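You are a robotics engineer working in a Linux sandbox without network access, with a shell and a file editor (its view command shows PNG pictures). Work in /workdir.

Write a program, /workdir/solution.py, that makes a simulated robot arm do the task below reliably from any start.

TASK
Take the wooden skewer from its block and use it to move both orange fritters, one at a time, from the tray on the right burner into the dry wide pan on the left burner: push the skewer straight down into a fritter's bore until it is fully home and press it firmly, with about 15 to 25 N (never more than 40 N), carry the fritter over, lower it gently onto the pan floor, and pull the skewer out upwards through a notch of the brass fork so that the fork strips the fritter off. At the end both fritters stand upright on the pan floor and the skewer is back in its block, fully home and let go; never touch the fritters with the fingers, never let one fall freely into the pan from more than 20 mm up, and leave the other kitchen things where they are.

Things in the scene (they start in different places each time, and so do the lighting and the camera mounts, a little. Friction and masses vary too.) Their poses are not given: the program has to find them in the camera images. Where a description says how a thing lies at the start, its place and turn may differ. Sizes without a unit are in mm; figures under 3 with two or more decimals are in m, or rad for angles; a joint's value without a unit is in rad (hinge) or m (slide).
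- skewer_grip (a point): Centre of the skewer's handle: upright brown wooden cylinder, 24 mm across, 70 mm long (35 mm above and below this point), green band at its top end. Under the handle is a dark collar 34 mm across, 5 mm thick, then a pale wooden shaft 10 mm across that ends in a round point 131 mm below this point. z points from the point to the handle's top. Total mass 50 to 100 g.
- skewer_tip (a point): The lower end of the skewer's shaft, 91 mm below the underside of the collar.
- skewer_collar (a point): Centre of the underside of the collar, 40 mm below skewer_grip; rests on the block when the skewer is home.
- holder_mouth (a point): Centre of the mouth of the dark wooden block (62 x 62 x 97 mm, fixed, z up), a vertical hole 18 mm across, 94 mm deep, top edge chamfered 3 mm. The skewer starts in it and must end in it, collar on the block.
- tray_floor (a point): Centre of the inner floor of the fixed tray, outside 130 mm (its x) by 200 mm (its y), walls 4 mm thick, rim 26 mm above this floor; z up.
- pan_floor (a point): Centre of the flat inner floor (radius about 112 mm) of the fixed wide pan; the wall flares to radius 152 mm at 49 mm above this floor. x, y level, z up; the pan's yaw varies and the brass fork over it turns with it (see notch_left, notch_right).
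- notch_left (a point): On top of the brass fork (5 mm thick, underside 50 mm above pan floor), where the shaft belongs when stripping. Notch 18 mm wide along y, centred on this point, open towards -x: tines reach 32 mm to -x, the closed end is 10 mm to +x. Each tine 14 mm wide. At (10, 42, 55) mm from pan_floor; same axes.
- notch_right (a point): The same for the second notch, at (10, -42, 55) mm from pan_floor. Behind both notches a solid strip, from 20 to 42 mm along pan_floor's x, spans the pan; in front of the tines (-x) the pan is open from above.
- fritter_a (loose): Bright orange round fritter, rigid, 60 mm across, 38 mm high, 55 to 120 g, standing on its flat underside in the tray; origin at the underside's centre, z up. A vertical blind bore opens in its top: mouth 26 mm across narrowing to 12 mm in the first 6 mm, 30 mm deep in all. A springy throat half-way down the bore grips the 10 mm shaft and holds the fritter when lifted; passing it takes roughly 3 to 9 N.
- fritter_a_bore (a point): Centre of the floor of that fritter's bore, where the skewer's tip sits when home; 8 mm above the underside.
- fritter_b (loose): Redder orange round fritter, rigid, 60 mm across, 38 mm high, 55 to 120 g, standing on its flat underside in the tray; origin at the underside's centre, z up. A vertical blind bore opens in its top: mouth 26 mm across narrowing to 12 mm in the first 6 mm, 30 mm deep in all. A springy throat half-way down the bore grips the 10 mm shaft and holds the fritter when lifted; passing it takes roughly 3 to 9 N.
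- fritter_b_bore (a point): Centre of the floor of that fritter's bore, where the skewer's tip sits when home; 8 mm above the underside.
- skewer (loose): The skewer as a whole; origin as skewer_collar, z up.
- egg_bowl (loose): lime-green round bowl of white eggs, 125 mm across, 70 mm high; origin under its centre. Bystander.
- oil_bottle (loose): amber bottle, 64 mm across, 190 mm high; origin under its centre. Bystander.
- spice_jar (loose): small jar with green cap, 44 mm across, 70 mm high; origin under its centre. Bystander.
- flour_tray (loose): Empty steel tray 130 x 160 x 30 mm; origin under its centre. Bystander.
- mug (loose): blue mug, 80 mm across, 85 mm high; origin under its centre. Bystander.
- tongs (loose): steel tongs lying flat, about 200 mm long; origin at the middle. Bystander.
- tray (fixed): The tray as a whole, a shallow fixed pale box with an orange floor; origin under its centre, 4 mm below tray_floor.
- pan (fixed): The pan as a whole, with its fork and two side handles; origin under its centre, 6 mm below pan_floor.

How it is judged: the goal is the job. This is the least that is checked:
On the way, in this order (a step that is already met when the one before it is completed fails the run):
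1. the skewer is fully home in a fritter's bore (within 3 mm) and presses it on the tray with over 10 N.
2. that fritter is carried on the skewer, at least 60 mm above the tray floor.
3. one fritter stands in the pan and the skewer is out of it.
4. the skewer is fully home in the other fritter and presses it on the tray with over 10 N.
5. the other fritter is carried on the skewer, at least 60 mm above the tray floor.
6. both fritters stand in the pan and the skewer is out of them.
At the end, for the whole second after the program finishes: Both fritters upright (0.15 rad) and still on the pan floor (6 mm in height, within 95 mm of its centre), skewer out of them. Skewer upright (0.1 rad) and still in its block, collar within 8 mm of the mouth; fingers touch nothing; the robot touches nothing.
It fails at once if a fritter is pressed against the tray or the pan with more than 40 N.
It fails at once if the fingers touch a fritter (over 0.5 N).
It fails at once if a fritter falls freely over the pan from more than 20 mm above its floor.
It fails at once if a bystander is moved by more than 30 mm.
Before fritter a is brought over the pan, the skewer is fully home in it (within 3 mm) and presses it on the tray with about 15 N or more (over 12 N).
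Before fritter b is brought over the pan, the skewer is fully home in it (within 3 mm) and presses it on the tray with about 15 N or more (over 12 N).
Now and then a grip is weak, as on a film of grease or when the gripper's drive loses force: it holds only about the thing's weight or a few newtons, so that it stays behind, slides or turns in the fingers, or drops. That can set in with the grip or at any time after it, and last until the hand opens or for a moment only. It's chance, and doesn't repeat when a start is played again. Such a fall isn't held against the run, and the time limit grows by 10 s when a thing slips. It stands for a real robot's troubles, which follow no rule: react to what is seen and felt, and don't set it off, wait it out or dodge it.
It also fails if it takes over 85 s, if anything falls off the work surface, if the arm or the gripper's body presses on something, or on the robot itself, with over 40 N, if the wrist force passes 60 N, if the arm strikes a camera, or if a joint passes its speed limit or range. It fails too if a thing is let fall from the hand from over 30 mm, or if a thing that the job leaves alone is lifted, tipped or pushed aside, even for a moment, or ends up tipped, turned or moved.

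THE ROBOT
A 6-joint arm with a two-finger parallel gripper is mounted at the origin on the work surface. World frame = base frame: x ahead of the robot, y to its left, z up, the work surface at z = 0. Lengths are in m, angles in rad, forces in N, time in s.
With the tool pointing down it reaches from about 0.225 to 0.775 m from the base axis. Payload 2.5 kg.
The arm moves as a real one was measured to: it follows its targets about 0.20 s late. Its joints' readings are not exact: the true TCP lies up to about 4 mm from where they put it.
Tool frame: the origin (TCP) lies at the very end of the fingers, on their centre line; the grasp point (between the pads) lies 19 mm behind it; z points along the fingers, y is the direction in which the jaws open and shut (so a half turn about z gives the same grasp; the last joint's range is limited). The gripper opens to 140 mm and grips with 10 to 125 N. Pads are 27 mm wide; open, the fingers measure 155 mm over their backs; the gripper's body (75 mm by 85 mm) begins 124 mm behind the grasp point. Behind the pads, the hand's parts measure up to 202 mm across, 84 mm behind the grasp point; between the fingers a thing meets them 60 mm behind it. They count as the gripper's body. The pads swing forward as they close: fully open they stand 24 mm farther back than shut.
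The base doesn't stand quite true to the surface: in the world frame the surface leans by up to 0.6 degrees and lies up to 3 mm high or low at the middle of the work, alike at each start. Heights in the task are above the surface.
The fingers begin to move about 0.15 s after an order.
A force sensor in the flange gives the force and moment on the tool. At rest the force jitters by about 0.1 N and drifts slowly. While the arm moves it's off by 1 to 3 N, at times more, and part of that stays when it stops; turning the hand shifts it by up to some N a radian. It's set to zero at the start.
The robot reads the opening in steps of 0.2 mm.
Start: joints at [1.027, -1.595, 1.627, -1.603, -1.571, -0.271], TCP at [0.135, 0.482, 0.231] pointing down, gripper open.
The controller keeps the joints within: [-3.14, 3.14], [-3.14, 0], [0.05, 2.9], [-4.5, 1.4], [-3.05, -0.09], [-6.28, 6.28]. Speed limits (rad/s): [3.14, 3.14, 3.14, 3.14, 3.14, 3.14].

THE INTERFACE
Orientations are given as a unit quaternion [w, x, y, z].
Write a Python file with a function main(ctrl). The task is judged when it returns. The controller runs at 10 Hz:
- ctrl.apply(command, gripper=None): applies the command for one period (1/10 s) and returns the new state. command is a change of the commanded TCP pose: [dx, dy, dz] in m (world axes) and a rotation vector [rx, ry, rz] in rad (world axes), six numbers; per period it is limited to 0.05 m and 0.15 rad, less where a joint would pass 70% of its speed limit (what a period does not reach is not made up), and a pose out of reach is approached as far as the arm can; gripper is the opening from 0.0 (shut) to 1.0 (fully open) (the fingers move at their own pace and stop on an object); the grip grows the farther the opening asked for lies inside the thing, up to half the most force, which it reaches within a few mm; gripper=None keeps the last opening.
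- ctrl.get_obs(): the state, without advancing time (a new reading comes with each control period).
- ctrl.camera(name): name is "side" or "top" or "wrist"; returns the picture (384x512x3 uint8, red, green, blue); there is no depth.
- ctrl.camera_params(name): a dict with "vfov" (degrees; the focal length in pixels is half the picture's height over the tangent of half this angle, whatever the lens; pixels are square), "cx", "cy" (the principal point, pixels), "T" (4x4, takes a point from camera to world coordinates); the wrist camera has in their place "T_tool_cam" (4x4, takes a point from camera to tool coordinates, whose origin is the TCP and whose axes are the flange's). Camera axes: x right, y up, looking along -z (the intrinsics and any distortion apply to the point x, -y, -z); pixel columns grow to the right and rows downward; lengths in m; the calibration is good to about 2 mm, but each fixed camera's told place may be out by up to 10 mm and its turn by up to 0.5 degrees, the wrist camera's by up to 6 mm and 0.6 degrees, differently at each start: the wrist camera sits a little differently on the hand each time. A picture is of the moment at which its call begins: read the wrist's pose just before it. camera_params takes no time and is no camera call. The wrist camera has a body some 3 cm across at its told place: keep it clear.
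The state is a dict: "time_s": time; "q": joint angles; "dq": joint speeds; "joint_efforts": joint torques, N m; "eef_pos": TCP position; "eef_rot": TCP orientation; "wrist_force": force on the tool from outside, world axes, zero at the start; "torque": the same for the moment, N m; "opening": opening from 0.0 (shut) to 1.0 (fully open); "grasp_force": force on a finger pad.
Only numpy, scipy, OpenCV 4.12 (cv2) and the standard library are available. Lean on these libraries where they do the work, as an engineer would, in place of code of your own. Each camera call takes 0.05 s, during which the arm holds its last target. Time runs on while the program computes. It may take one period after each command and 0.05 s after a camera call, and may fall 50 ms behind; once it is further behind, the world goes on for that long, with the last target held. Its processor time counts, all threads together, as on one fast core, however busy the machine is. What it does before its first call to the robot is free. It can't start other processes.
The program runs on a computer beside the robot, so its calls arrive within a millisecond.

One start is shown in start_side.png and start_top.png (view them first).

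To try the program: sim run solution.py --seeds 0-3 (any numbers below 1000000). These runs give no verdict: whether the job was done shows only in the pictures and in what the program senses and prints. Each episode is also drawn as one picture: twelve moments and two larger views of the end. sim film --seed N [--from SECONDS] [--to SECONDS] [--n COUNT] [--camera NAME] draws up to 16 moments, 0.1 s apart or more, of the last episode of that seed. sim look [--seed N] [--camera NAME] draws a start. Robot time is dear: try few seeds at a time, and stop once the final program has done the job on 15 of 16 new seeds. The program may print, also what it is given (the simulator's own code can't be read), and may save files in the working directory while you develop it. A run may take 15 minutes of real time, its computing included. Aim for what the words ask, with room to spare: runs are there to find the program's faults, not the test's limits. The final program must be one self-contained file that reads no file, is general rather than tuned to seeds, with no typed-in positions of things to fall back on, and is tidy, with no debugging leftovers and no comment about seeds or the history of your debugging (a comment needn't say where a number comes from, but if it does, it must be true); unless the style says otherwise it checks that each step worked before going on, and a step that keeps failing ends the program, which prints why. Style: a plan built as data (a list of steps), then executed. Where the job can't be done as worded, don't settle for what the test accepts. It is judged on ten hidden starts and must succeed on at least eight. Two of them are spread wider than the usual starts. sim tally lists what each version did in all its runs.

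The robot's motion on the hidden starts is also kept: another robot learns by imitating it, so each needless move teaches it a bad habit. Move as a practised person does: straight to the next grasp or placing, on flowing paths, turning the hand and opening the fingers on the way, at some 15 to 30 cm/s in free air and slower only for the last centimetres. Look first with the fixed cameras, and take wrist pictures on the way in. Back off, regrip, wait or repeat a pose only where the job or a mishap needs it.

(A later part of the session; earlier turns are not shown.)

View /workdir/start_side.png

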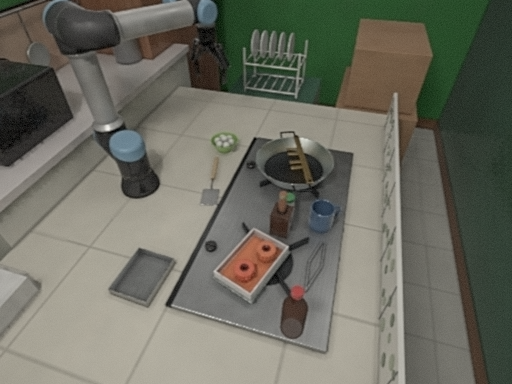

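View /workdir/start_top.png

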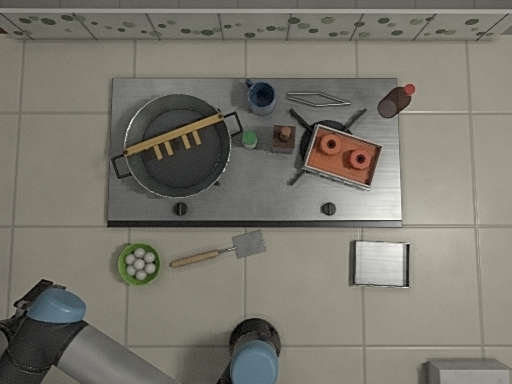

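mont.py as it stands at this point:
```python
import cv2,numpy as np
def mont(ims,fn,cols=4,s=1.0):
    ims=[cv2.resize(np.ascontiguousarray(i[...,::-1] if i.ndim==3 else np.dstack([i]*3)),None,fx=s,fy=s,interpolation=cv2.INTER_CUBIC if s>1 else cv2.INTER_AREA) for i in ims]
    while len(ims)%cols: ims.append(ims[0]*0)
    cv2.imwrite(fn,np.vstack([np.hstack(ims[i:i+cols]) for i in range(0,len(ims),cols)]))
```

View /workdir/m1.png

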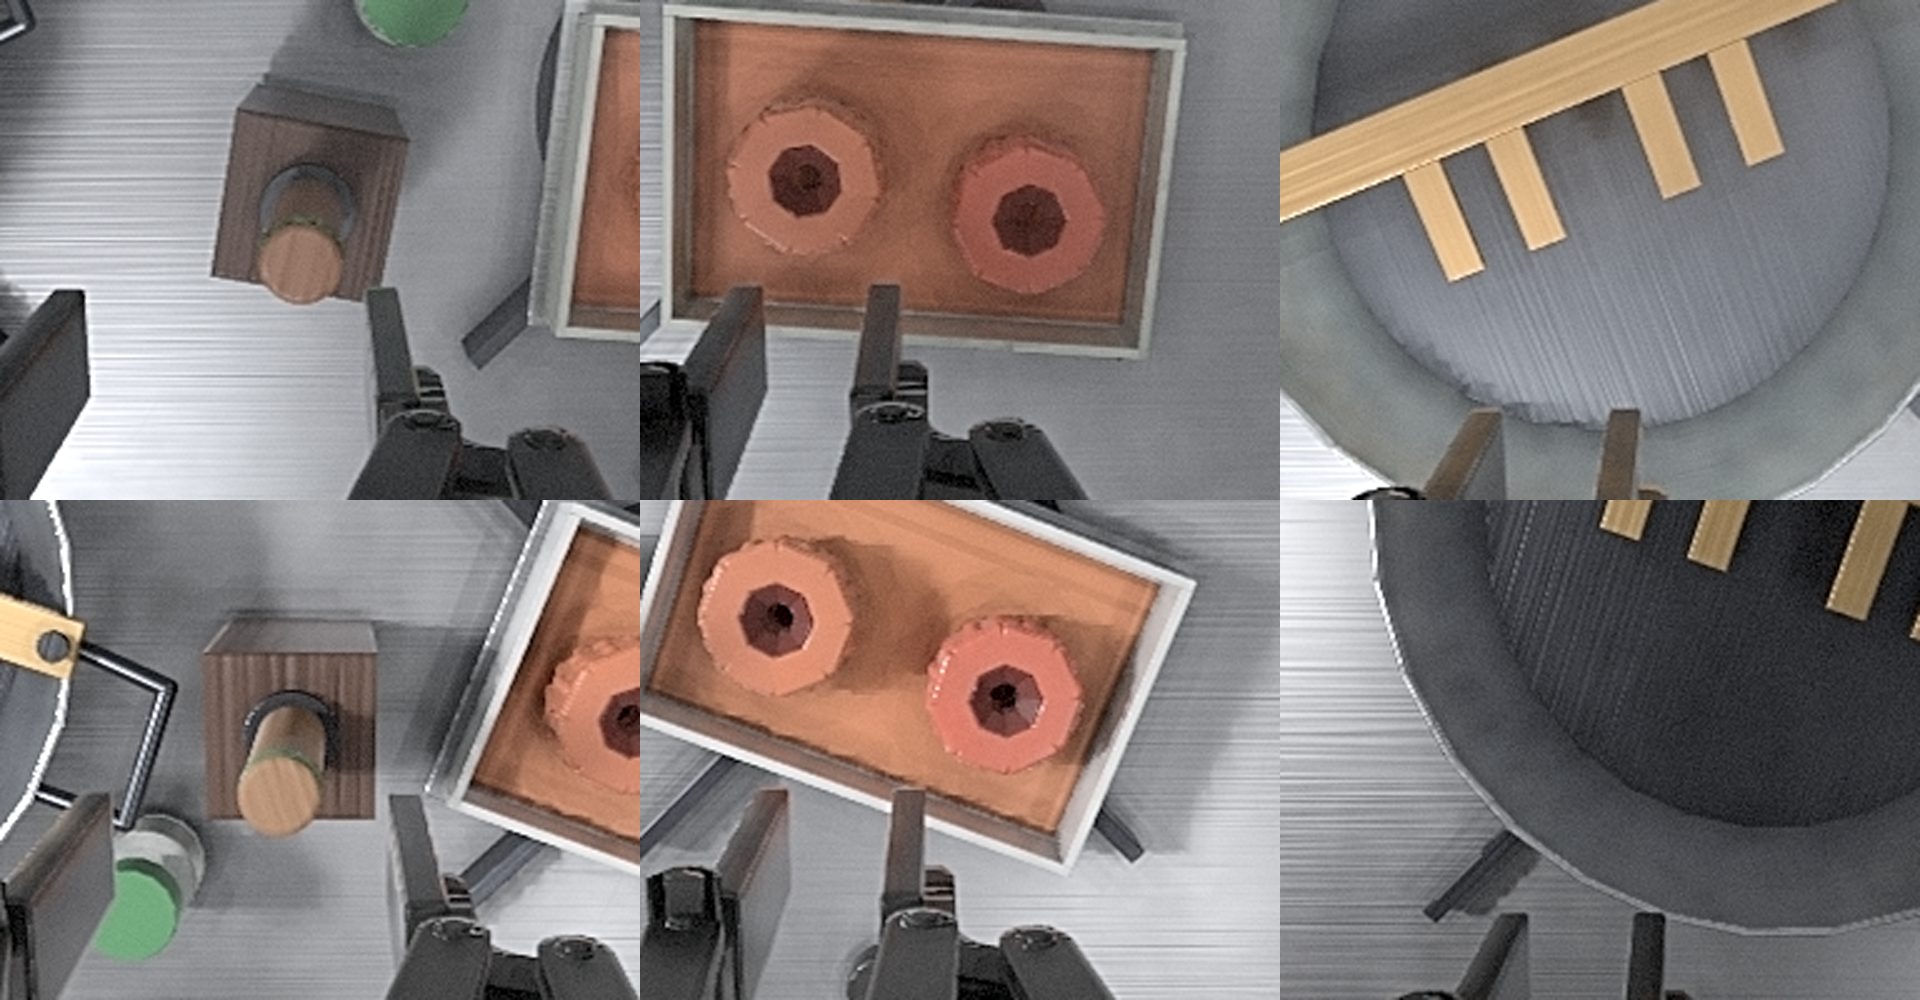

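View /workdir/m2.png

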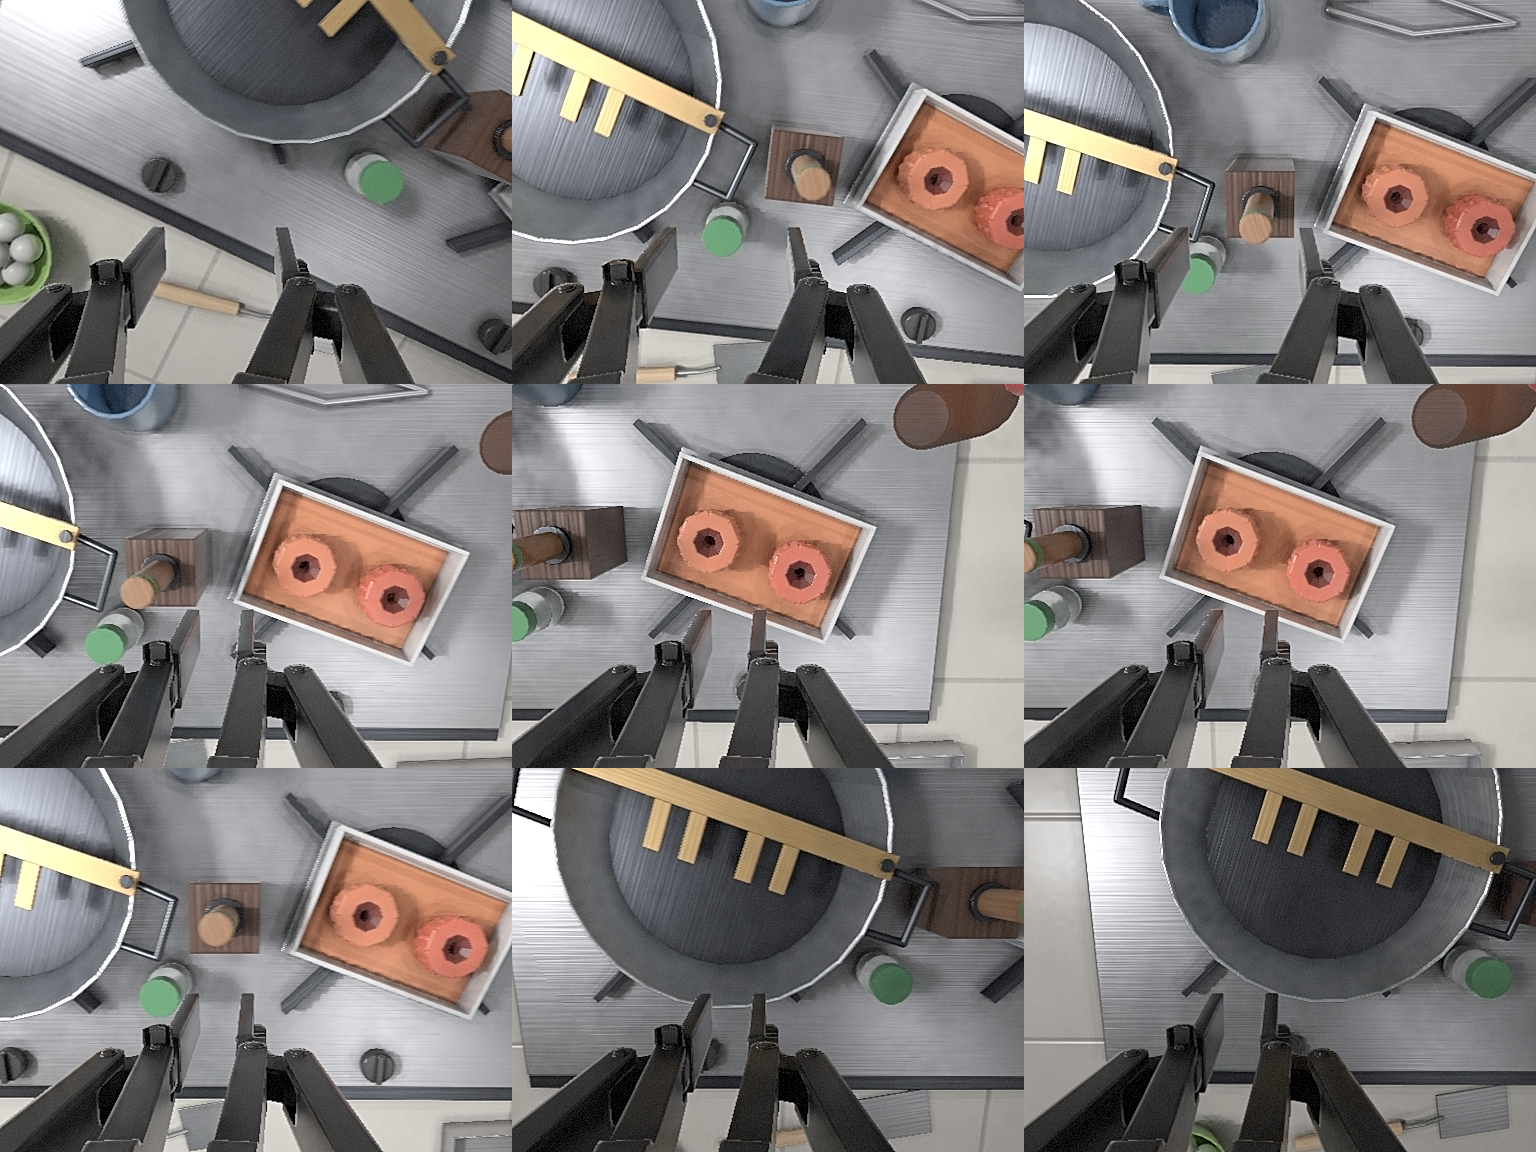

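```bash
cd /workdir; mkdir -p looks; for s in $(seq 0 23); do for c in wrist top side; do f=$(sim look --seed $s --camera $c | awk '{print $2}'); mv $f looks/${c}_$s.png; done; done; python3 -c "
from mont import *;import pickle
ims=[]
for s in range(24):
  im=cv2.imread(f'looks/wrist_{s}.png')[...,::-1]
  ims.append(np.hstack([im[215:300,35:105],im[215:300,320:390]]))
mont(ims,'m1.png',4,3)
"
```

View /workdir/m1.png

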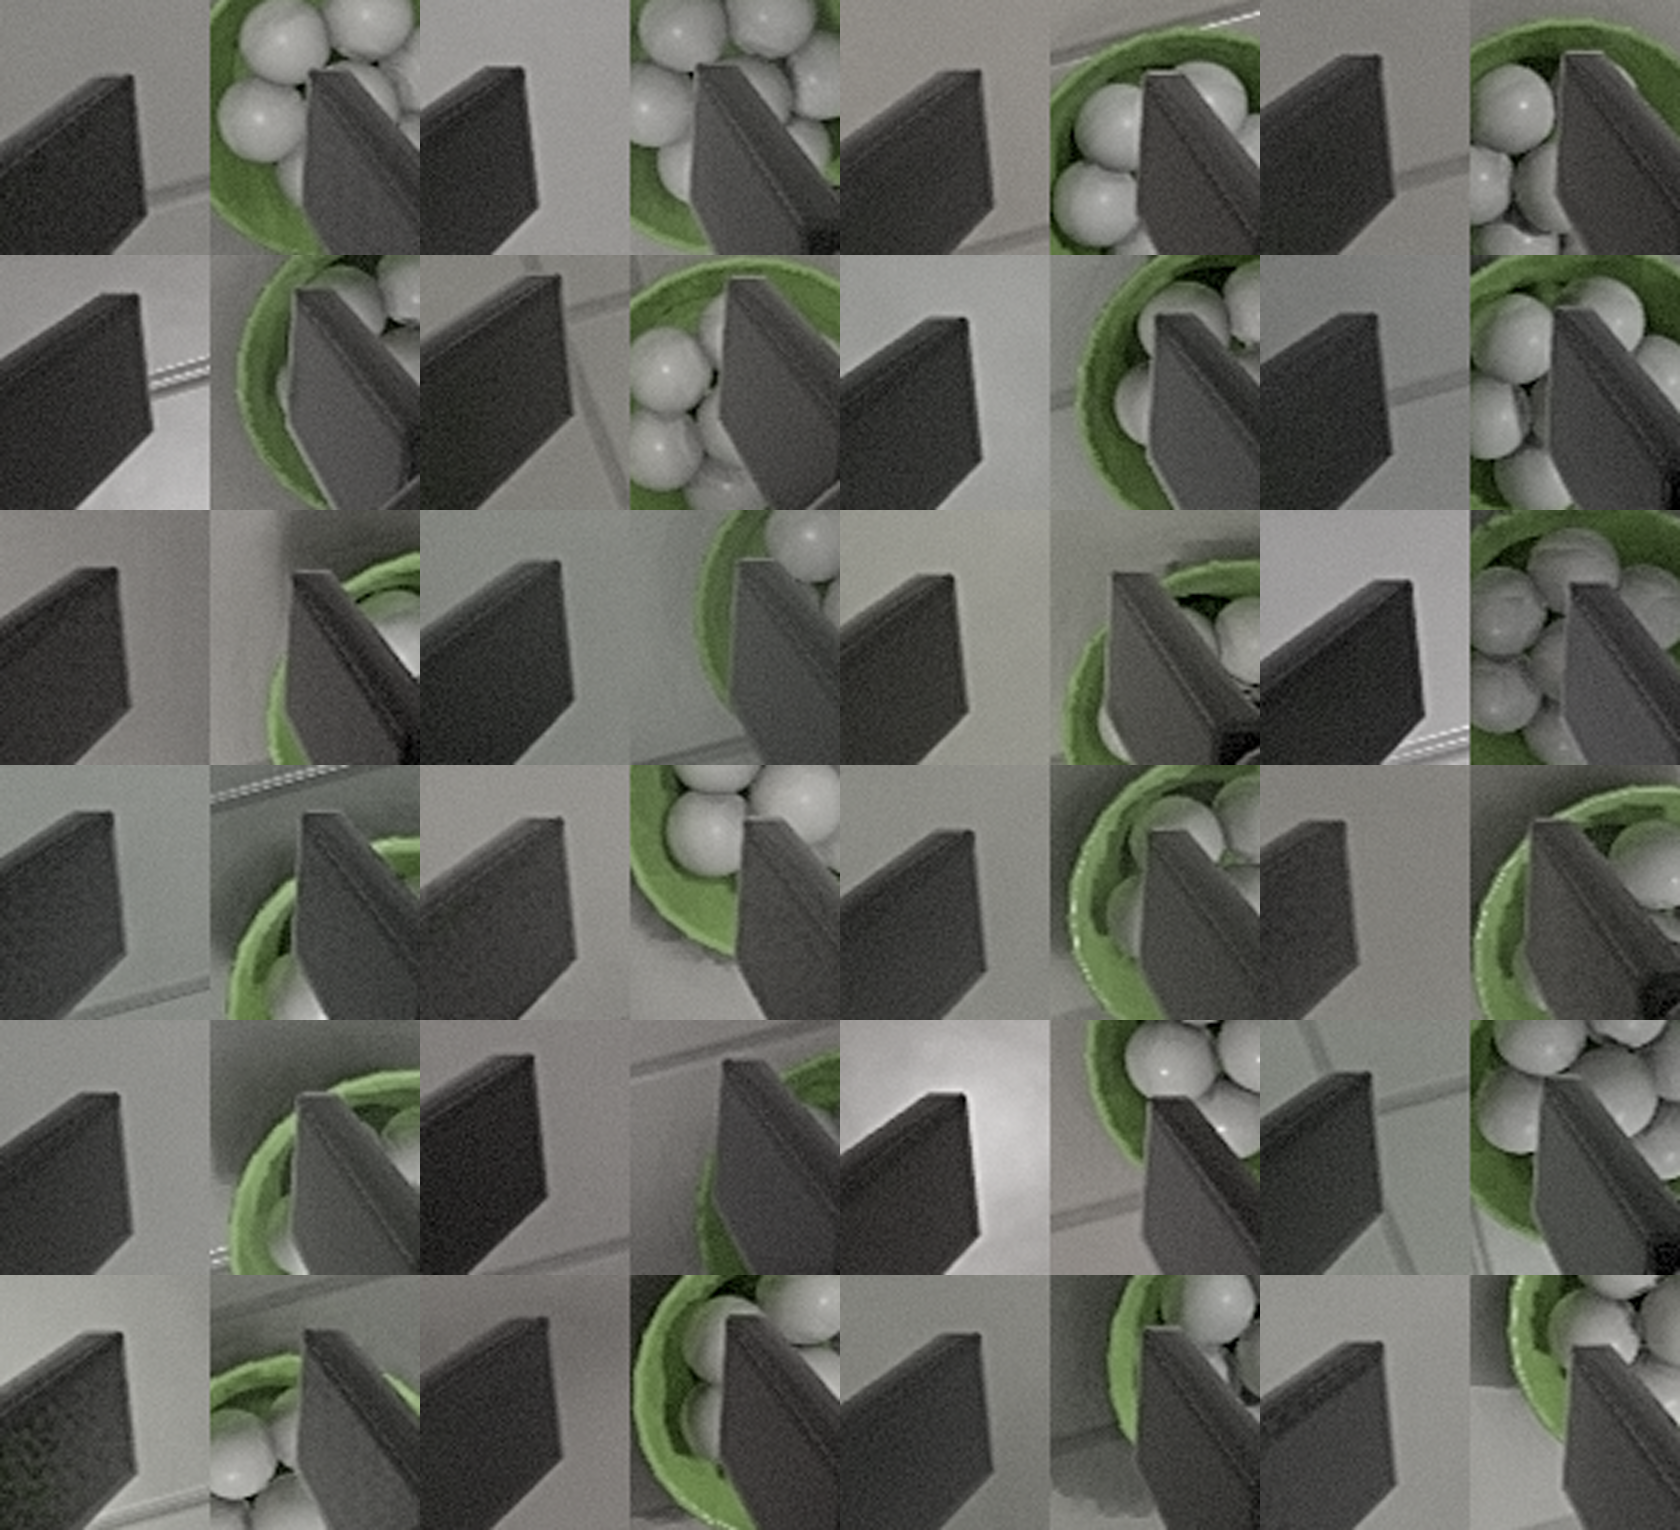

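```bash
cd /workdir; cat > vis.py <<'E'
import cv2
import numpy as np
from scipy.optimize import least_squares
from scipy.spatial.transform import Rotation

cv2.setNumThreads(1)

# Sizes from the task description, in m.
PAD_HALF_WIDTH, PAD_THICKNESS, PAD_SETBACK, FULL_OPENING = 0.0135, 0.0075, 0.024, 0.140
HANDLE_RADIUS, HANDLE_LENGTH = 0.012, 0.070
COLLAR_RADIUS, COLLAR_THICKNESS = 0.017, 0.005
SHAFT_RADIUS, SHAFT_LENGTH = 0.005, 0.091
MOUTH_RADIUS, BORE_DEPTH, FRITTER_HEIGHT, FRITTER_RADIUS = 0.013, 0.030, 0.038, 0.030
FORK_TOP, FORK_THICKNESS, NOTCH_Y, TINE_REACH = 0.055, 0.005, 0.042, 0.032
UP = np.array([0.0, 0.0, 1.0])

# Colour mixes (red, green, blue) in which a thing is brighter than what surrounds it.
WOOD = (1.0, -0.3, -0.7)
BRASS = (-0.3, 1.3, -1.0)
HOLLOW = (-0.8, -0.2, 0.0)
DARK = (-0.3, -0.7, 0.0)


class Failure(Exception):
    """A step did not work."""


def unit(v):
    return v / np.maximum(np.linalg.norm(v, axis=-1, keepdims=True), 1e-12)


def transform(rotation, position):
    T = np.eye(4)
    T[:3, :3], T[:3, 3] = rotation.as_matrix(), position
    return T


class View:
    """A picture with the pose of the pinhole camera that took it."""

    def __init__(self, image, params, T):
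        self.image, self.params, self.T = image, params, T
        self.focal = image.shape[0] / 2 / np.tan(np.radians(params["vfov"]) / 2)
        self.centre = np.array([params["cx"], params["cy"]])
        self.eye = T[:3, 3]
        self._mixes = {}

    def project(self, points):
        c = (points - self.eye) @ self.T[:3, :3]
        return self.centre + self.focal * c[..., :2] * [1, -1] / np.maximum(-c[..., 2:], 1e-3)

    def ray(self, pixels):
        xy = (np.asarray(pixels, float) - self.centre) * [1, -1] / self.focal
        return unit(np.concatenate([xy, -np.ones_like(xy[..., :1])], -1) @ self.T[:3, :3].T)

    def on_plane(self, pixels, z):
        d = self.ray(pixels)
        return self.eye + d * (z - self.eye[2]) / d[..., 2:]

    def inside(self, pixels, margin):
        return np.all((pixels >= margin) & (pixels < np.array(self.image.shape[1::-1]) - margin), -1)

    def sample(self, colour, pixels):
        if colour not in self._mixes:
            mix = cv2.transform(self.image.astype(np.float32), np.float32([colour]))
            self._mixes[colour] = cv2.GaussianBlur(mix, (0, 0), 0.7)
        return cv2.remap(self._mixes[colour], np.float32(pixels), None, cv2.INTER_LINEAR,
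                         borderMode=cv2.BORDER_REPLICATE)


def triangulate(sightings):
    """The point nearest to the rays of (view, pixel) pairs, and its greatest distance from them."""
    across = [(np.eye(3) - np.outer(v.ray(px), v.ray(px)), v.eye) for v, px in sightings]
    point = np.linalg.solve(sum(A for A, _ in across), sum(A @ eye for A, eye in across))
    return point, max(np.linalg.norm(A @ (point - eye)) for A, eye in across)


# An outline is a pair of arrays: points on a thing's silhouette, and its outward normals there.

def join(*outlines):
    return tuple(np.vstack(part) for part in zip(*outlines))


def line(a, b, normal, count):
    return np.linspace(a, b, count), np.tile(np.asarray(normal, float), (count, 1))


def circle(centre, radius, count=40):
    a = np.linspace(0, 2 * np.pi, count, endpoint=False)
    normals = np.c_[np.cos(a), np.sin(a), 0 * a]
    return centre + radius * normals, normals


def pad_outline(side):
    """The end of a fully open finger as the wrist camera sees it, in the tool frame."""
    x, y, z = PAD_HALF_WIDTH, side * FULL_OPENING / 2, -PAD_SETBACK
    back = y + side * PAD_THICKNESS
    return join(line([x, y + side * 0.001, z], [x, back - side * 0.002, z], [1, 0, 0], 8),
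                line([x - 0.002, y, z], [-x + 0.002, y, z], [0, -side, 0], 14),
                line([-x, y, z - 0.004], [-x, y, z - 0.030], [-1, 0, 0], 12),
                line([x, back, z - 0.004], [x, back, z - 0.030], [0, side, 0], 12))


def _fork_top():
    parts = [line([0.032, -0.11, 0], [0.032, 0.11, 0], [1, 0, 0], 24)]
    parts += [line([0.010, a, 0], [0.010, b, 0], [-1, 0, 0], 5)
              for a, b in ((-0.11, -0.07), (-0.014, 0.014), (0.07, 0.11))]
    for y in np.add.outer([-NOTCH_Y, NOTCH_Y], [-0.016, 0.016]).ravel():
        parts.append(line([-TINE_REACH, y - 0.004, 0], [-TINE_REACH, y + 0.004, 0], [-1, 0, 0], 4))
        parts += [line([-0.029, y + s * 0.007, 0], [0.005, y + s * 0.007, 0], [0, s, 0], 7) for s in (-1, 1)]
    return join(*parts)


FORK_OUTLINE = _fork_top()


def fork_outline(pose, view):
    """The fork at pose (x, y, z, yaw), whose origin lies midway between the two notch points."""
    turn = Rotation.from_rotvec(pose[3] * UP).as_matrix()
    points, normals = pose[:3] + FORK_OUTLINE[0] @ turn.T, FORK_OUTLINE[1] @ turn.T
    side_shows = np.sum(normals * (view.eye - points), axis=1) > 0
    return points - np.outer(side_shows, FORK_THICKNESS * UP), normals


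def in_picture(view, outline):
    """An outline's pixels and its unit normals in the picture."""
    points, normals = outline
    pixels = view.project(points)
    tangents = np.cross(normals, points - view.eye)
    along = np.where(np.abs(normals[:, 2:]) < 1e-6, np.cross(normals, UP), tangents)
    t = unit(view.project(points + 1e-4 * unit(along)) - pixels)
    n = t[:, ::-1] * [1, -1]
    return pixels, n * np.sign(np.sum(n * (view.project(points + 1e-4 * normals) - pixels), 1))[:, None]
E
python3 - <<'E'
import cv2,numpy as np,pickle
from mont import *
from vis import *
D=pickle.load(open('d/p1_1.pkl','rb'));P=D['p']['wrist']
ims=[]
for s in range(6):
  im=cv2.imread(f'looks/wrist_{s}.png')[...,::-1].copy()
  v=View(im,P,P['T_tool_cam'])
  big=cv2.resize(im,None,fx=4,fy=4,interpolation=cv2.INTER_CUBIC)
  for sd in(-1,1):
    for p in v.project(pad_outline(sd)[0]): cv2.circle(big,tuple(np.int32((p+.5)*4)),2,(255,0,0),-1)
  ims.append(np.hstack([big[860:1400,0:420],big[860:1400,1280:1700]]))
mont(ims,'m1.png',2,1)
E
```

View /workdir/m1.png

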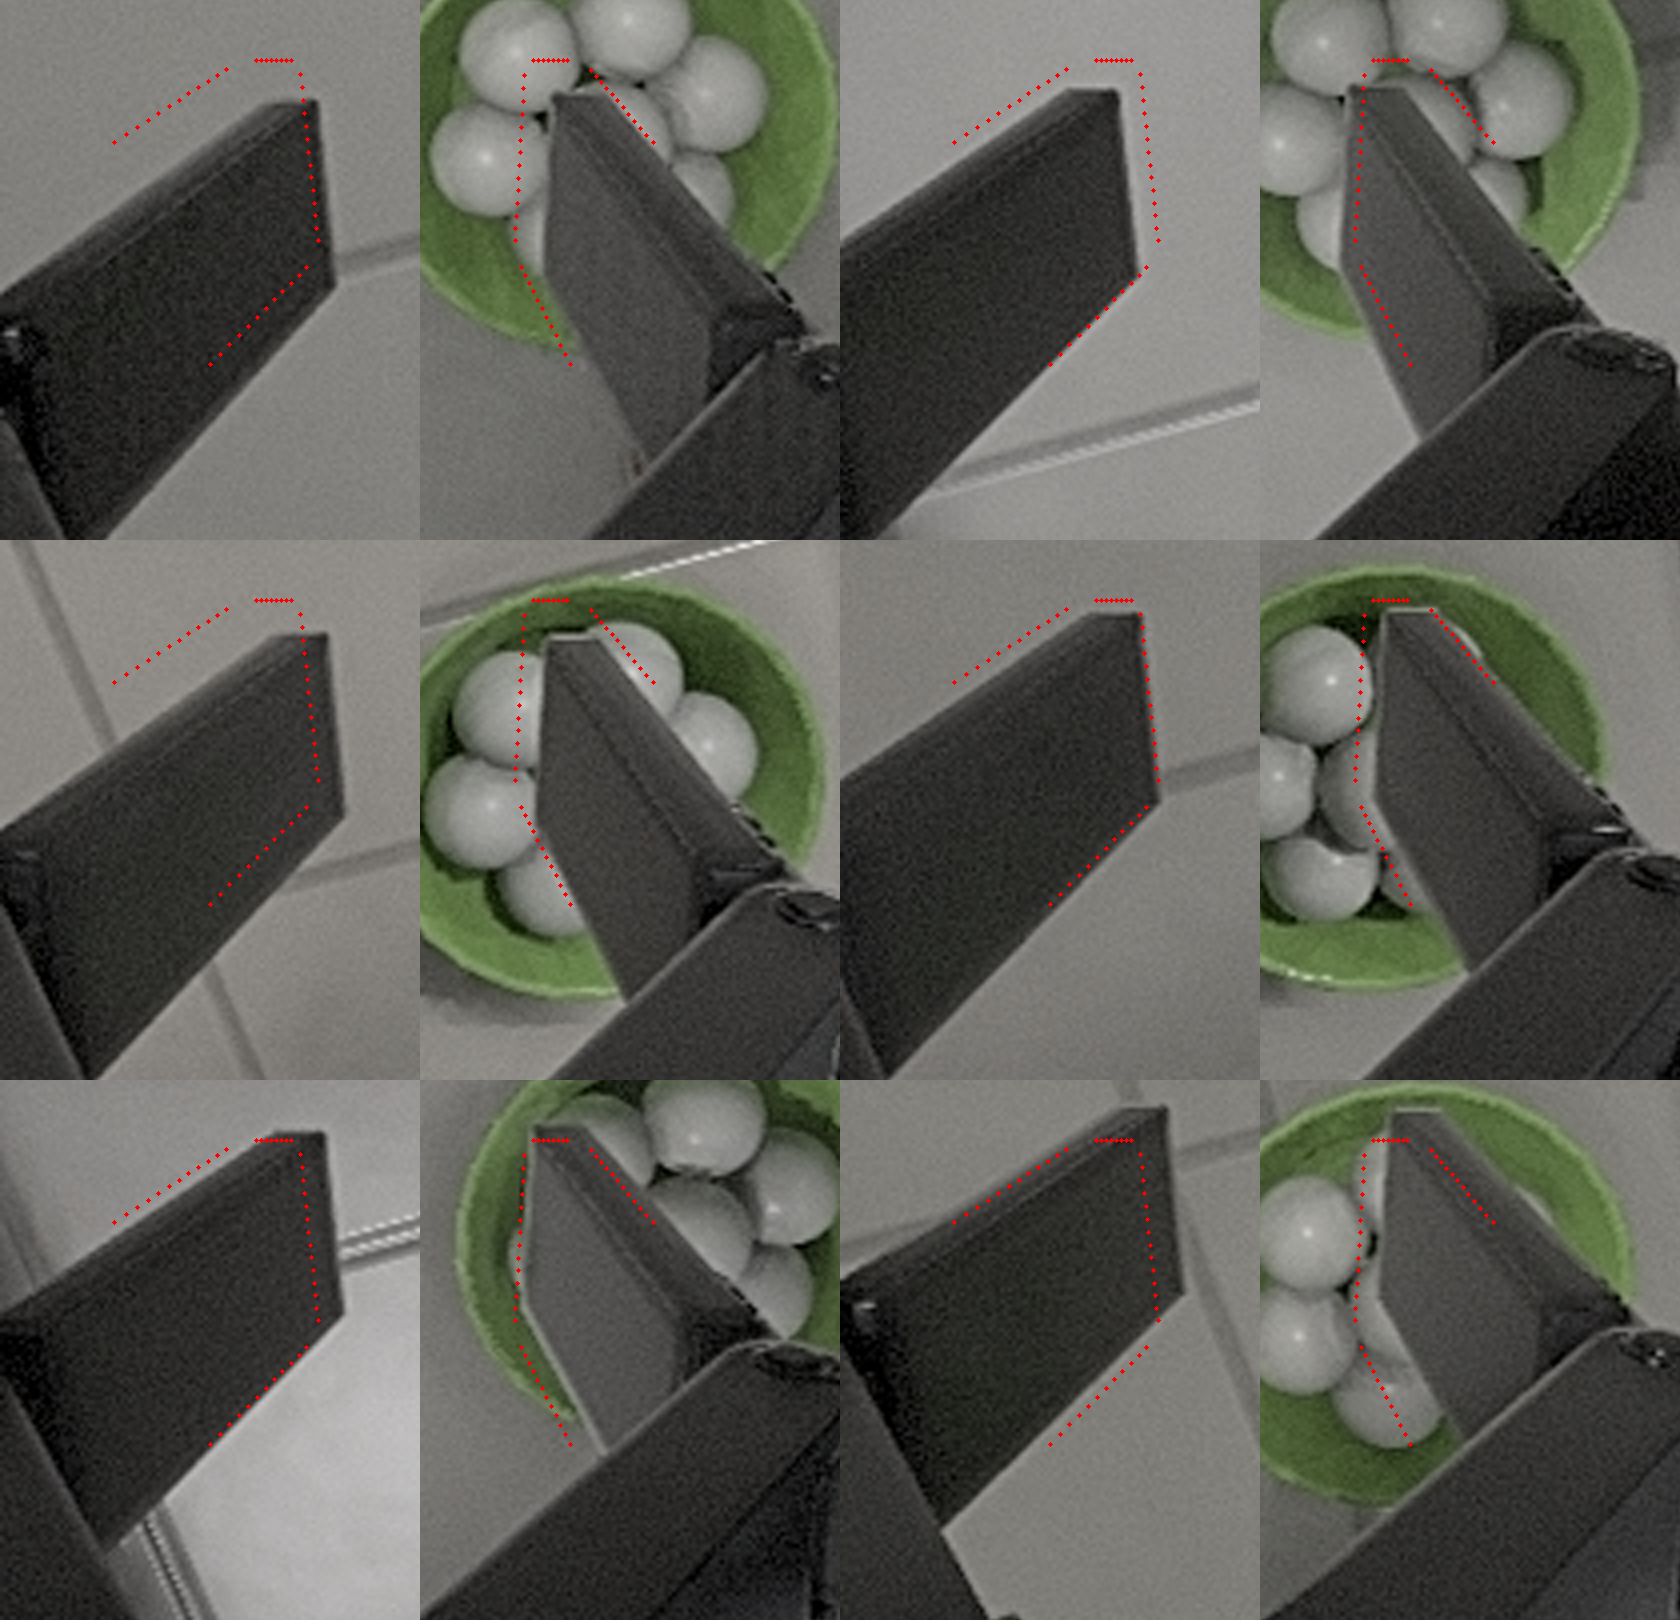

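```bash
cd /workdir; python3 - <<'E'
s=open('vis.py').read()
s=s[:s.index('# An outline is a pair')]
s+='''# An outline is a pair of arrays: points on a thing's silhouette, and the directions in which the
# silhouette runs there, with the thing on the left as the camera sees it.

def join(*outlines):
    return tuple(np.vstack(part) for part in zip(*outlines))


def polyline(corners, spacing):
    parts = []
    for a, b in zip(np.array(corners[:-1]), np.array(corners[1:])):
        count = max(round(np.linalg.norm(b - a) / spacing), 4)
        parts.append((np.linspace(a, b, count + 2)[1:-1], np.tile(unit(b - a), (count, 1))))
    return join(*parts)


def arc(centre, radius, first=0.0, last=2 * np.pi, count=40, axes=np.eye(3)[:2]):
    a = np.linspace(first, last, count, endpoint=False) + (last - first) / count / 2
    return centre + radius * np.c_[np.cos(a), np.sin(a)] @ axes, np.c_[-np.sin(a), np.cos(a)] @ axes


def pad_outline(side):
    """The end of a fully open finger as the wrist camera sees it, in the tool frame."""
    x, y, z = PAD_HALF_WIDTH, side * FULL_OPENING / 2, -PAD_SETBACK
    back = y + side * PAD_THICKNESS
    corners = [(x, back, z - 0.03), (x, back, z), (x, y, z), (-x, y, z), (-x, y, z - 0.03)]
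    return polyline(corners[::side], 0.0015)


def fork_top_outline():
    """The middle of the fork from above; the origin lies midway between the two notch points."""
    front = [(0.010, 0.11, 0)]
    for y in np.add.outer([NOTCH_Y, -NOTCH_Y], [0.016, -0.016]).ravel():
        front += [(0.010, y + 0.007, 0), (-TINE_REACH, y + 0.007, 0),
                  (-TINE_REACH, y - 0.007, 0), (0.010, y - 0.007, 0)]
    return join(polyline(front + [(0.010, -0.11, 0)], 0.006),
                polyline([(0.032, -0.11, 0), (0.032, 0.11, 0)], 0.008))


FORK_OUTLINE = fork_top_outline()


def yawed(angle):
    c, s = np.cos(angle), np.sin(angle)
    return np.array([[c, -s, 0], [s, c, 0], [0, 0, 1]])


def fork_outline(pose, view):
    """The fork at pose (x, y, z, yaw). Where a side face shows, its lower edge is the silhouette."""
    turn = yawed(pose[3])
    points, tangents = pose[:3] + FORK_OUTLINE[0] @ turn.T, FORK_OUTLINE[1] @ turn.T
    sight = view.eye - points
    side_shows = tangents[:, 1] * sight[:, 0] > tangents[:, 0] * sight[:, 1]
    return points - np.outer(side_shows, FORK_THICKNESS * UP), tangents


def handle_top_outline(centre, view):
    return arc(centre, HANDLE_RADIUS)


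def mouth_outline(centre, view):
    return arc(centre, MOUTH_RADIUS)


def in_picture(view, outline):
    """An outline's pixels, and its outward normals in the picture."""
    points, tangents = outline
    pixels = view.project(points)
    return pixels, unit(view.project(points + 1e-4 * tangents) - pixels)[:, ::-1] * [-1, 1]


def best_shift(view, outline, colour, radius):
    """The shift in the picture that lays most of an outline on edges, and a score from 0 to 1."""
    pixels, normals = (np.float32(a) for a in in_picture(view, outline))
    shifts = np.mgrid[-radius:radius + 1, -radius:radius + 1].reshape(2, -1).T.astype(np.float32)
    contrast = (view.sample(colour, (pixels - 1.5 * normals)[:, None] + shifts)
                - view.sample(colour, (pixels + 1.5 * normals)[:, None] + shifts))
    score = np.tanh(contrast / 20).mean(0)
    return shifts[score.argmax()], score.max()


def find_edges(view, outline, colour, reach):
    """The steepest edge across each outline point: its pixel, normal, and whether it is a clear one."""
    pixels, normals = in_picture(view, outline)
    offsets = np.arange(-reach - 1, reach + 1.25, 0.5)
    profile = view.sample(colour, pixels[:, None] + offsets[:, None] * normals[:, None])
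    fall = profile[:, :-2] - profile[:, 2:]
    k = fall[:, 1:-1].argmax(1) + 1
    before, peak, after = (fall[np.arange(len(k)), k + i] for i in (-1, 0, 1))
    fine = np.clip(0.25 * (after - before) / np.maximum(2 * peak - before - after, 1e-3), -0.25, 0.25)
    clear = (peak > 2.5) & (peak >= np.maximum(before, after)) & view.inside(pixels, reach + 1)
    return pixels + (offsets[k + 1] + fine)[:, None] * normals, normals, clear


def fit(views, outline_of, guess, spread, colour):
    """Fit outline_of(state, view) to the edges in the views, near a guess that is good to `spread`.

    Returns the state, and for each view the share of the outline that lies on an edge.
    """
    guess, spread = np.asarray(guess, float), np.asarray(spread, float)

    def misses(x):
        return [np.sum((view.project(outline_of(guess + spread * x, view)[0]) - pixels) * normals, 1)
                for view, (pixels, normals, _) in zip(views, edges)]

    def residuals(x):
        return np.concatenate([m[e[2]] for m, e in zip(misses(x), edges)] + [x])

    x = np.zeros(len(guess))
    for reach in (4, 2):
        edges = [find_edges(view, outline_of(guess + spread * x, view), colour, reach) for view in views]
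        x = least_squares(residuals, x, loss="soft_l1", f_scale=0.5, max_nfev=8, ftol=1e-3).x
    return guess + spread * x, [np.mean(e[2] & (np.abs(m) < 1.2)) for m, e in zip(misses(x), edges)]


def calibrate_mount(image, params):
    """The wrist camera's pose on the hand, corrected so that the open fingers lie where they show."""
    told = params["T_tool_cam"]
    view = View(image, params, told)
    pads = [pad_outline(side) for side in (-1, 1)]
    points, tangents = join(*pads)

    def moved(state, view):
        turn = Rotation.from_rotvec(state[3:]).as_matrix()
        return view.eye + (points - view.eye) @ turn.T + state[:3], tangents @ turn.T

    middle = points.mean(0)
    best = None
    for lift in (-0.004, 0.0, 0.004):
        shift, score = best_shift(view, (points[::2] + lift * UP, tangents[::2]), DARK, 20)
        if best is None or score > best[0]:
            at = middle + lift * UP
            best = score, view.on_plane(view.project(at) + shift, at[2]) - middle
    state, (support,) = fit([view], moved, np.r_[best[1], 0, 0, 0], [0.004] * 3 + [0.003, 0.003, 0.006], DARK)
    if support < 0.5:
        raise Failure("the wrist camera does not show the open fingers")
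    turn = Rotation.from_rotvec(state[3:])
    return np.linalg.inv(transform(turn, view.eye - turn.apply(view.eye) + state[:3])) @ told, state, support
'''
open('vis.py','w').write(s)
E
cat > t1.py <<'E'
import cv2,numpy as np,pickle,time
from mont import *
from vis import *
np.set_printoptions(precision=2,suppress=True)
D=pickle.load(open('d/p1_1.pkl','rb'));P=D['p']['wrist']
A=[]
for s in range(24):
  im=cv2.imread(f'looks/wrist_{s}.png')[...,::-1].copy()
  t=time.process_time();T,st,su=calibrate_mount(im,P);t=time.process_time()-t
  print(s,st[:3]*1e3,np.degrees(st[3:]),round(su,2),round(t,3));A.append(st)
print(np.mean(A,0)*1e3,np.std(A,0)*1e3)
E
python3 t1.py
```

```text
0 [-4.32  2.6  -2.86] [-0.02  0.   -0.28] 0.56 0.039
1 [-3.51 -2.29 -1.75] [ 0.    0.02 -0.01] 0.66 0.034
2 [-5.49  3.35  0.41] [0.02 0.02 0.21] 0.7 0.032
3 [-0.03  4.07 -3.87] [ 0.58 -0.03 -0.1 ] 0.71 0.035
4 [-0.07  1.24  3.2 ] [-0.17  0.03 -0.04] 0.63 0.034
5 [3.42 3.68 0.98] [ 0.15  0.02 -0.25] 0.64 0.031
6 [-1.68  2.59 -5.39] [-0.23  0.01  0.05] 0.68 0.032
7 [-1.81 -0.   -2.5 ] [-0.04  0.07 -0.22] 0.66 0.03
8 [-3.56 -1.91  2.44] [-0.08 -0.    0.25] 0.63 0.027
9 [-0.59  4.86 -2.69] [ 0.11  0.04 -0.18] 0.72 0.031
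10 [-3.83 -2.32  1.43] [ 0.02  0.   -0.27] 0.62 0.03
11 [-5.56  4.69  1.29] [0.03 0.04 0.05] 0.54 0.031
12 [ 1.26  1.21 -5.55] [ 0.01  0.01 -0.04] 0.69 0.029
13 [-0.73  6.11 -3.17] [ 0.21  0.   -0.01] 0.77 0.031
14 [-3.09  2.97 -2.23] [ 0.04  0.   -0.08] 0.63 0.03
15 [-2.68 -7.21  1.7 ] [-0.02 -0.02  0.06] 0.8 0.028
16 [-3.82  1.7  -4.41] [0.06 0.01 0.05] 0.67 0.028
17 [ 2.16 -0.48 -3.97] [-0.4   0.04  0.25] 0.6 0.031
18 [-4.02  3.11 -5.01] [0.01 0.02 0.16] 0.53 0.029
19 [-1.96 -0.92 -1.22] [-0.04  0.01  0.41] 0.66 0.028
20 [-1.19  1.82 -3.48] [ 0.    0.01 -0.04] 0.64 0.028
21 [ 1.03  2.38 -2.2 ] [ 0.07  0.03 -0.25] 0.7 0.031
22 [-2.64  2.61  1.1 ] [ 0.04 -0.   -0.21] 0.65 0.029
23 [-2.74  3.04 -5.9 ] [0.02 0.04 0.18] 0.73 0.03
[-1.89  1.54 -1.82  0.27  0.27 -0.23] [2.3  2.87 2.69 2.93 0.38 3.25]
```

```bash
cd /workdir; cat > t2.py <<'E'
import cv2,numpy as np,pickle,time
from mont import *
from vis import *
np.set_printoptions(precision=1,suppress=True,linewidth=200)
D=pickle.load(open('d/p1_1.pkl','rb'));P=D['p']['wrist']
A=[];ims=[]
for s in range(24):
  im=cv2.imread(f'looks/wrist_{s}.png')[...,::-1].copy()
  T,st,su=calibrate_mount(im,P)[:3];v=View(im,P,T)
  o=join(pad_outline(-1),pad_outline(1))
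  px,n,c=find_edges(v,o,DARK,4);m=np.sum((px-v.project(o[0]))*n,1);m[~c]=np.nan;A.append(m)
  big=cv2.resize(im,None,fx=4,fy=4,interpolation=cv2.INTER_CUBIC)
  for p in v.project(o[0]): cv2.circle(big,tuple(np.int32((p+.5)*4)),1,(255,0,0),-1)
  ims.append(np.hstack([big[860:1260,100:420],big[860:1260,1280:1600]]))
print(np.nanmedian(A,0).reshape(2,-1))
mont(ims[:6],'m1.png',3,1)
E
python3 t2.py
```

View /workdir/m1.png

```text
[[-2.3 -2.1 -2.2 -2.1 -2.2 -2.1 -2.2 -2.3 -2.1 -2.1 -2.1 -2.1 -2.1 -2.1 -2.1 -2.1 -2.  -2.  -1.9 -2.  -0.4 -0.1 -0.1 -0.1 -0.  -0.1 -0.1  0.  -0.1 -0.1 -0.  -0.  -0.1 -0.  -0.  -0.  -0.   0.2  0.4
   0.2  0.4  0.3  0.1 -0.8 -0.8 -0.8 -0.8 -0.7 -0.7 -0.8 -0.8 -0.8 -0.8 -0.8 -0.7 -0.8 -0.7 -0.8 -0.7 -0.7 -0.6 -0.6 -0.7]
 [-0.8 -0.7 -1.3 -1.1 -0.8 -0.8 -1.  -1.6 -0.8 -1.  -0.8 -0.7 -0.8 -0.9 -0.8 -0.6 -0.7 -0.7 -1.  -0.9  0.2  0.2  0.2  0.1  0.3 -0.1 -0.3 -0.1 -0.1 -0.1  0.2  0.1 -0.3  0.  -0.  -0.   0.1  0.2  0.1
   0.1  0.  -0.2 -0.5 -1.5 -1.3 -1.3 -1.4 -1.3 -1.3 -1.4 -1.4 -1.5 -1.3 -1.5 -1.5 -1.4 -1.4 -1.4 -1.2 -1.4 -1.4 -1.4 -1.2]]
```

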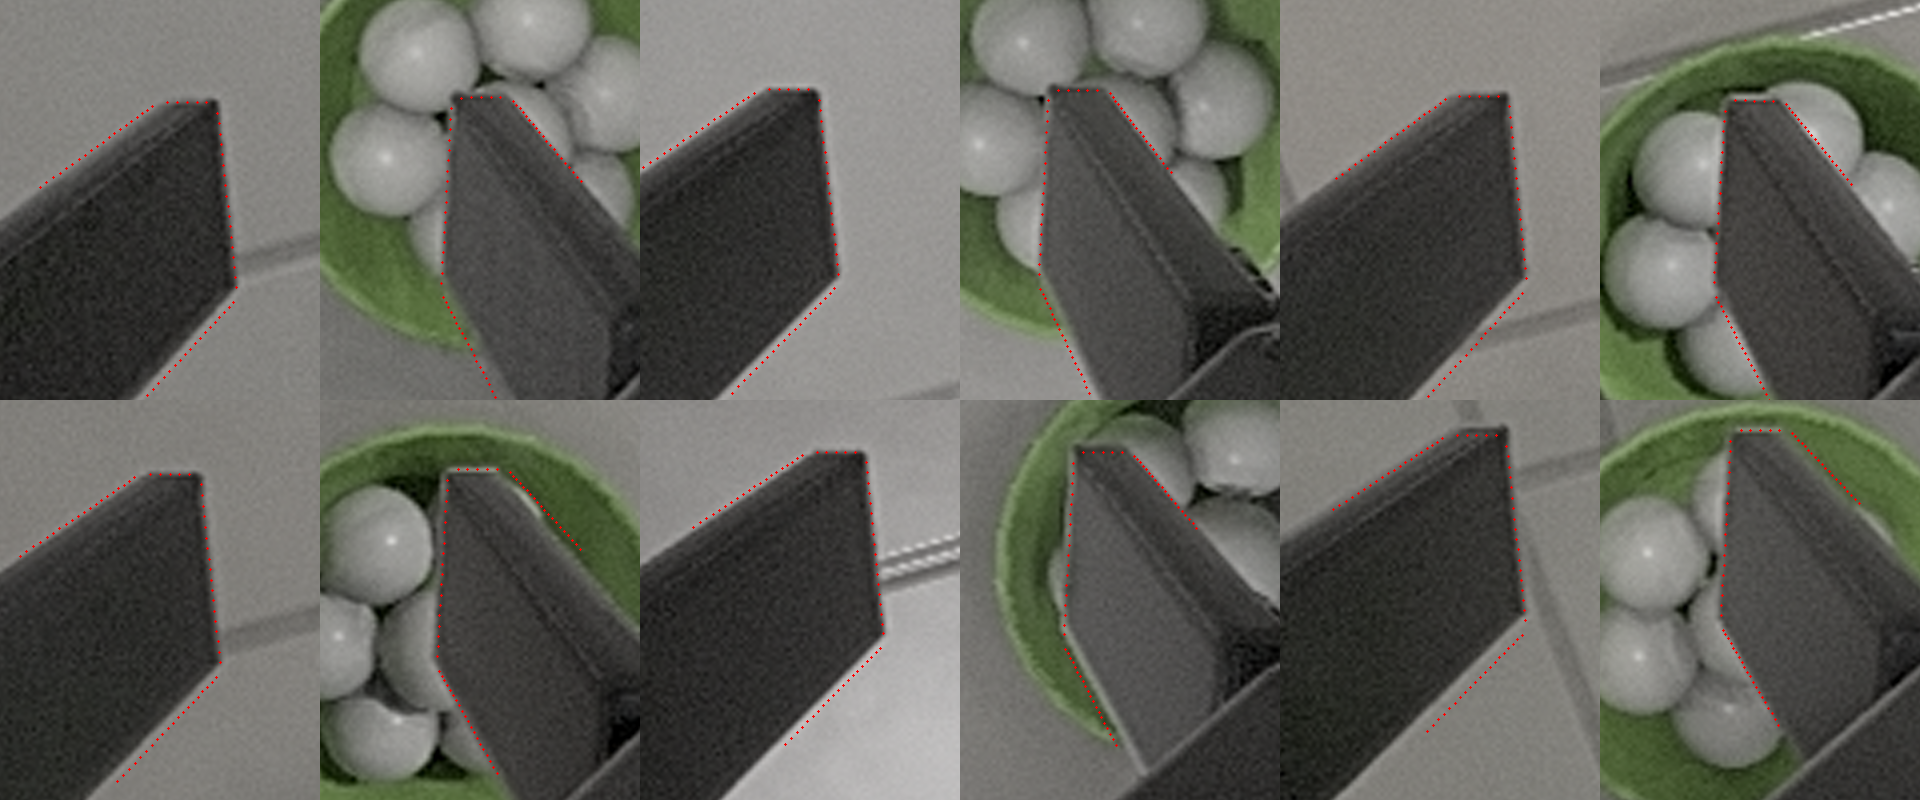

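```bash
cd /workdir; python3 - <<'E'
s=open('vis.py').read()
s=s.replace('''    corners = [(x, back, z - 0.03), (x, back, z), (x, y, z), (-x, y, z), (-x, y, z - 0.03)]
    return polyline(corners[::side], 0.0015)
''','''    worn = np.array([-PAD_ROUNDING, -side * PAD_ROUNDING, 0])
    corners = [(x, back, z - 0.03) + worn, (x, back, z) + worn, (x, back, z), (x, y, z), (-x, y, z), (-x, y, z - 0.03)]
    corners = corners[::side]
    k = 1 if side > 0 else 3
    return join(polyline(corners[:k+1], 0.0015),polyline(corners[k+1:], 0.0015))
''').replace("UP = np","PAD_ROUNDING=0.0005\nUP = np")
open('vis2.py','w').write(s)
E
cat > t2.py <<'E'
import cv2,numpy as np,pickle,time
import vis2 as V
from vis2 import *
np.set_printoptions(precision=1,suppress=True,linewidth=250)
D=pickle.load(open('d/p1_1.pkl','rb'));P=D['p']['wrist']
for hw,th,rd in[(.0135,.0075,.0005),(.013,.0075,.0003),(.013,.007,0),(.0128,.007,0),(.013,.0065,0),(.0132,.0065,0)]:
 V.PAD_HALF_WIDTH,V.PAD_THICKNESS,V.PAD_ROUNDING=hw,th,rd
 A=[];S=[];U=[]
 for s in range(24):
  im=cv2.imread(f'looks/wrist_{s}.png')[...,::-1].copy()
  T,st,su=calibrate_mount(im,P)[:3];v=View(im,P,T);S.append(st);U.append(su)
  o=join(pad_outline(-1),pad_outline(1))
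  px,n,c=find_edges(v,o,DARK,4);m=np.sum((px-v.project(o[0]))*n,1);m[~c]=np.nan;A.append(m)
 print(hw,th,rd,np.mean(U),np.min(U),np.mean(S,0)*1e3,np.std(S,0)*1e3);print(np.nanmedian(A,0).reshape(2,-1)[:,::3])
E
python3 t2.py
```

```text
0.0135 0.0075 0.0005 0.7652116402116403 0.5873015873015873 [-1.2  1.6 -2.2 -0.6 -0.7  1.3] [2.2 2.6 2.5 1.5 0.5 3.8]
[[-1.4 -1.4 -1.3 -1.3 -1.3 -1.2 -1.2  0.   0.1  0.1  0.1  0.   0.1 -0.7 -1.  -0.4 -0.4 -0.4 -0.4 -0.4 -0.3]
 [-0.4 -0.4 -0.7 -0.6 -0.3 -0.2 -0.4 -0.3 -0.2  0.   0.3  0.2  0.2  0.3 -0.4 -1.3 -1.3 -1.3 -1.2 -1.1 -1.1]]
0.013 0.0075 0.0003 0.9133064516129034 0.782258064516129 [-1.   1.7 -2.4 -0.3 -0.1  0.4] [2.3 2.1 2.5 1.  0.4 3.9]
[[-0.4 -0.4 -0.4 -0.4 -0.4 -0.4 -0.3 -0.  -0.  -0.  -0.  -0.   0.2  0.1 -0.3 -0.3 -0.4 -0.3 -0.3 -0.2 -0.1]
 [-0.5 -0.6 -0.7 -0.6 -0.5 -0.3 -0.6  0.1  0.2  0.   0.2  0.1  0.2  0.2 -0.6 -0.6 -0.5 -0.7 -0.8 -0.6 -0.5]]
0.013 0.007 0 0.9082661290322581 0.782258064516129 [-1.1  1.7 -2.4 -0.1  0.1  0.1] [2.3 2.2 2.5 1.  0.4 4. ]
[[-0.6 -0.6 -0.5 -0.5 -0.5 -0.5 -0.5 -0.  -0.  -0.  -0.  -0.   0.2  0.1 -0.5 -0.5 -0.5 -0.4 -0.4 -0.4 -0.3]
 [-0.4 -0.6 -0.7 -0.4 -0.6 -0.4 -0.6  0.1  0.2  0.   0.1  0.   0.2  0.1 -0.6 -0.6 -0.5 -0.7 -0.8 -0.6 -0.5]]
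0.0128 0.007 0 0.936491935483871 0.8467741935483871 [-1.   1.7 -2.3 -0.   0.4 -0.2] [2.3 2.2 2.5 1.3 0.6 4. ]
[[-0.1 -0.1 -0.1 -0.1 -0.1 -0.1 -0.1 -0.1 -0.1 -0.1 -0.1 -0.1  0.2  0.4 -0.2 -0.2 -0.2 -0.2 -0.1 -0.1 -0. ]
 [-0.2 -0.4 -0.5 -0.4 -0.5 -0.2 -0.5  0.3  0.4 -0.1  0.   0.   0.1  0.  -0.6 -0.4 -0.3 -0.4 -0.4 -0.2 -0.4]]
0.013 0.0065 0 0.9433060109289618 0.8524590163934426 [-0.8  1.8 -2.4 -0.1 -0.3  0. ] [2.3 2.1 2.5 1.1 0.6 4.1]
[[-0.3 -0.3 -0.2 -0.2 -0.2 -0.2 -0.2 -0.   0.  -0.  -0.   0.   0.3 -0.2 -0.2 -0.2 -0.2 -0.2 -0.1 -0.1 -0. ]
 [-0.1 -0.2 -0.4 -0.2 -0.3  0.  -0.1 -0.1  0.1  0.1  0.3  0.1  0.4  0.1 -0.5 -0.2 -0.3 -0.3 -0.4 -0.2 -0.3]]
0.0132 0.0065 0 0.8995295698924731 0.7419354838709677 [-1.   1.6 -2.2 -0.1 -0.4  0.3] [2.3 2.6 2.5 0.9 0.4 3.9]
[[-0.8 -0.7 -0.7 -0.7 -0.6 -0.7 -0.6 -0.   0.   0.   0.1  0.   0.  -0.4 -0.5 -0.4 -0.4 -0.4 -0.4 -0.3 -0.2]
 [-0.2 -0.3 -0.5 -0.2 -0.3 -0.1 -0.3 -0.1  0.1  0.2  0.3  0.2  0.3  0.3 -0.6 -0.6 -0.6 -0.9 -0.7 -0.6 -0.5]]
```

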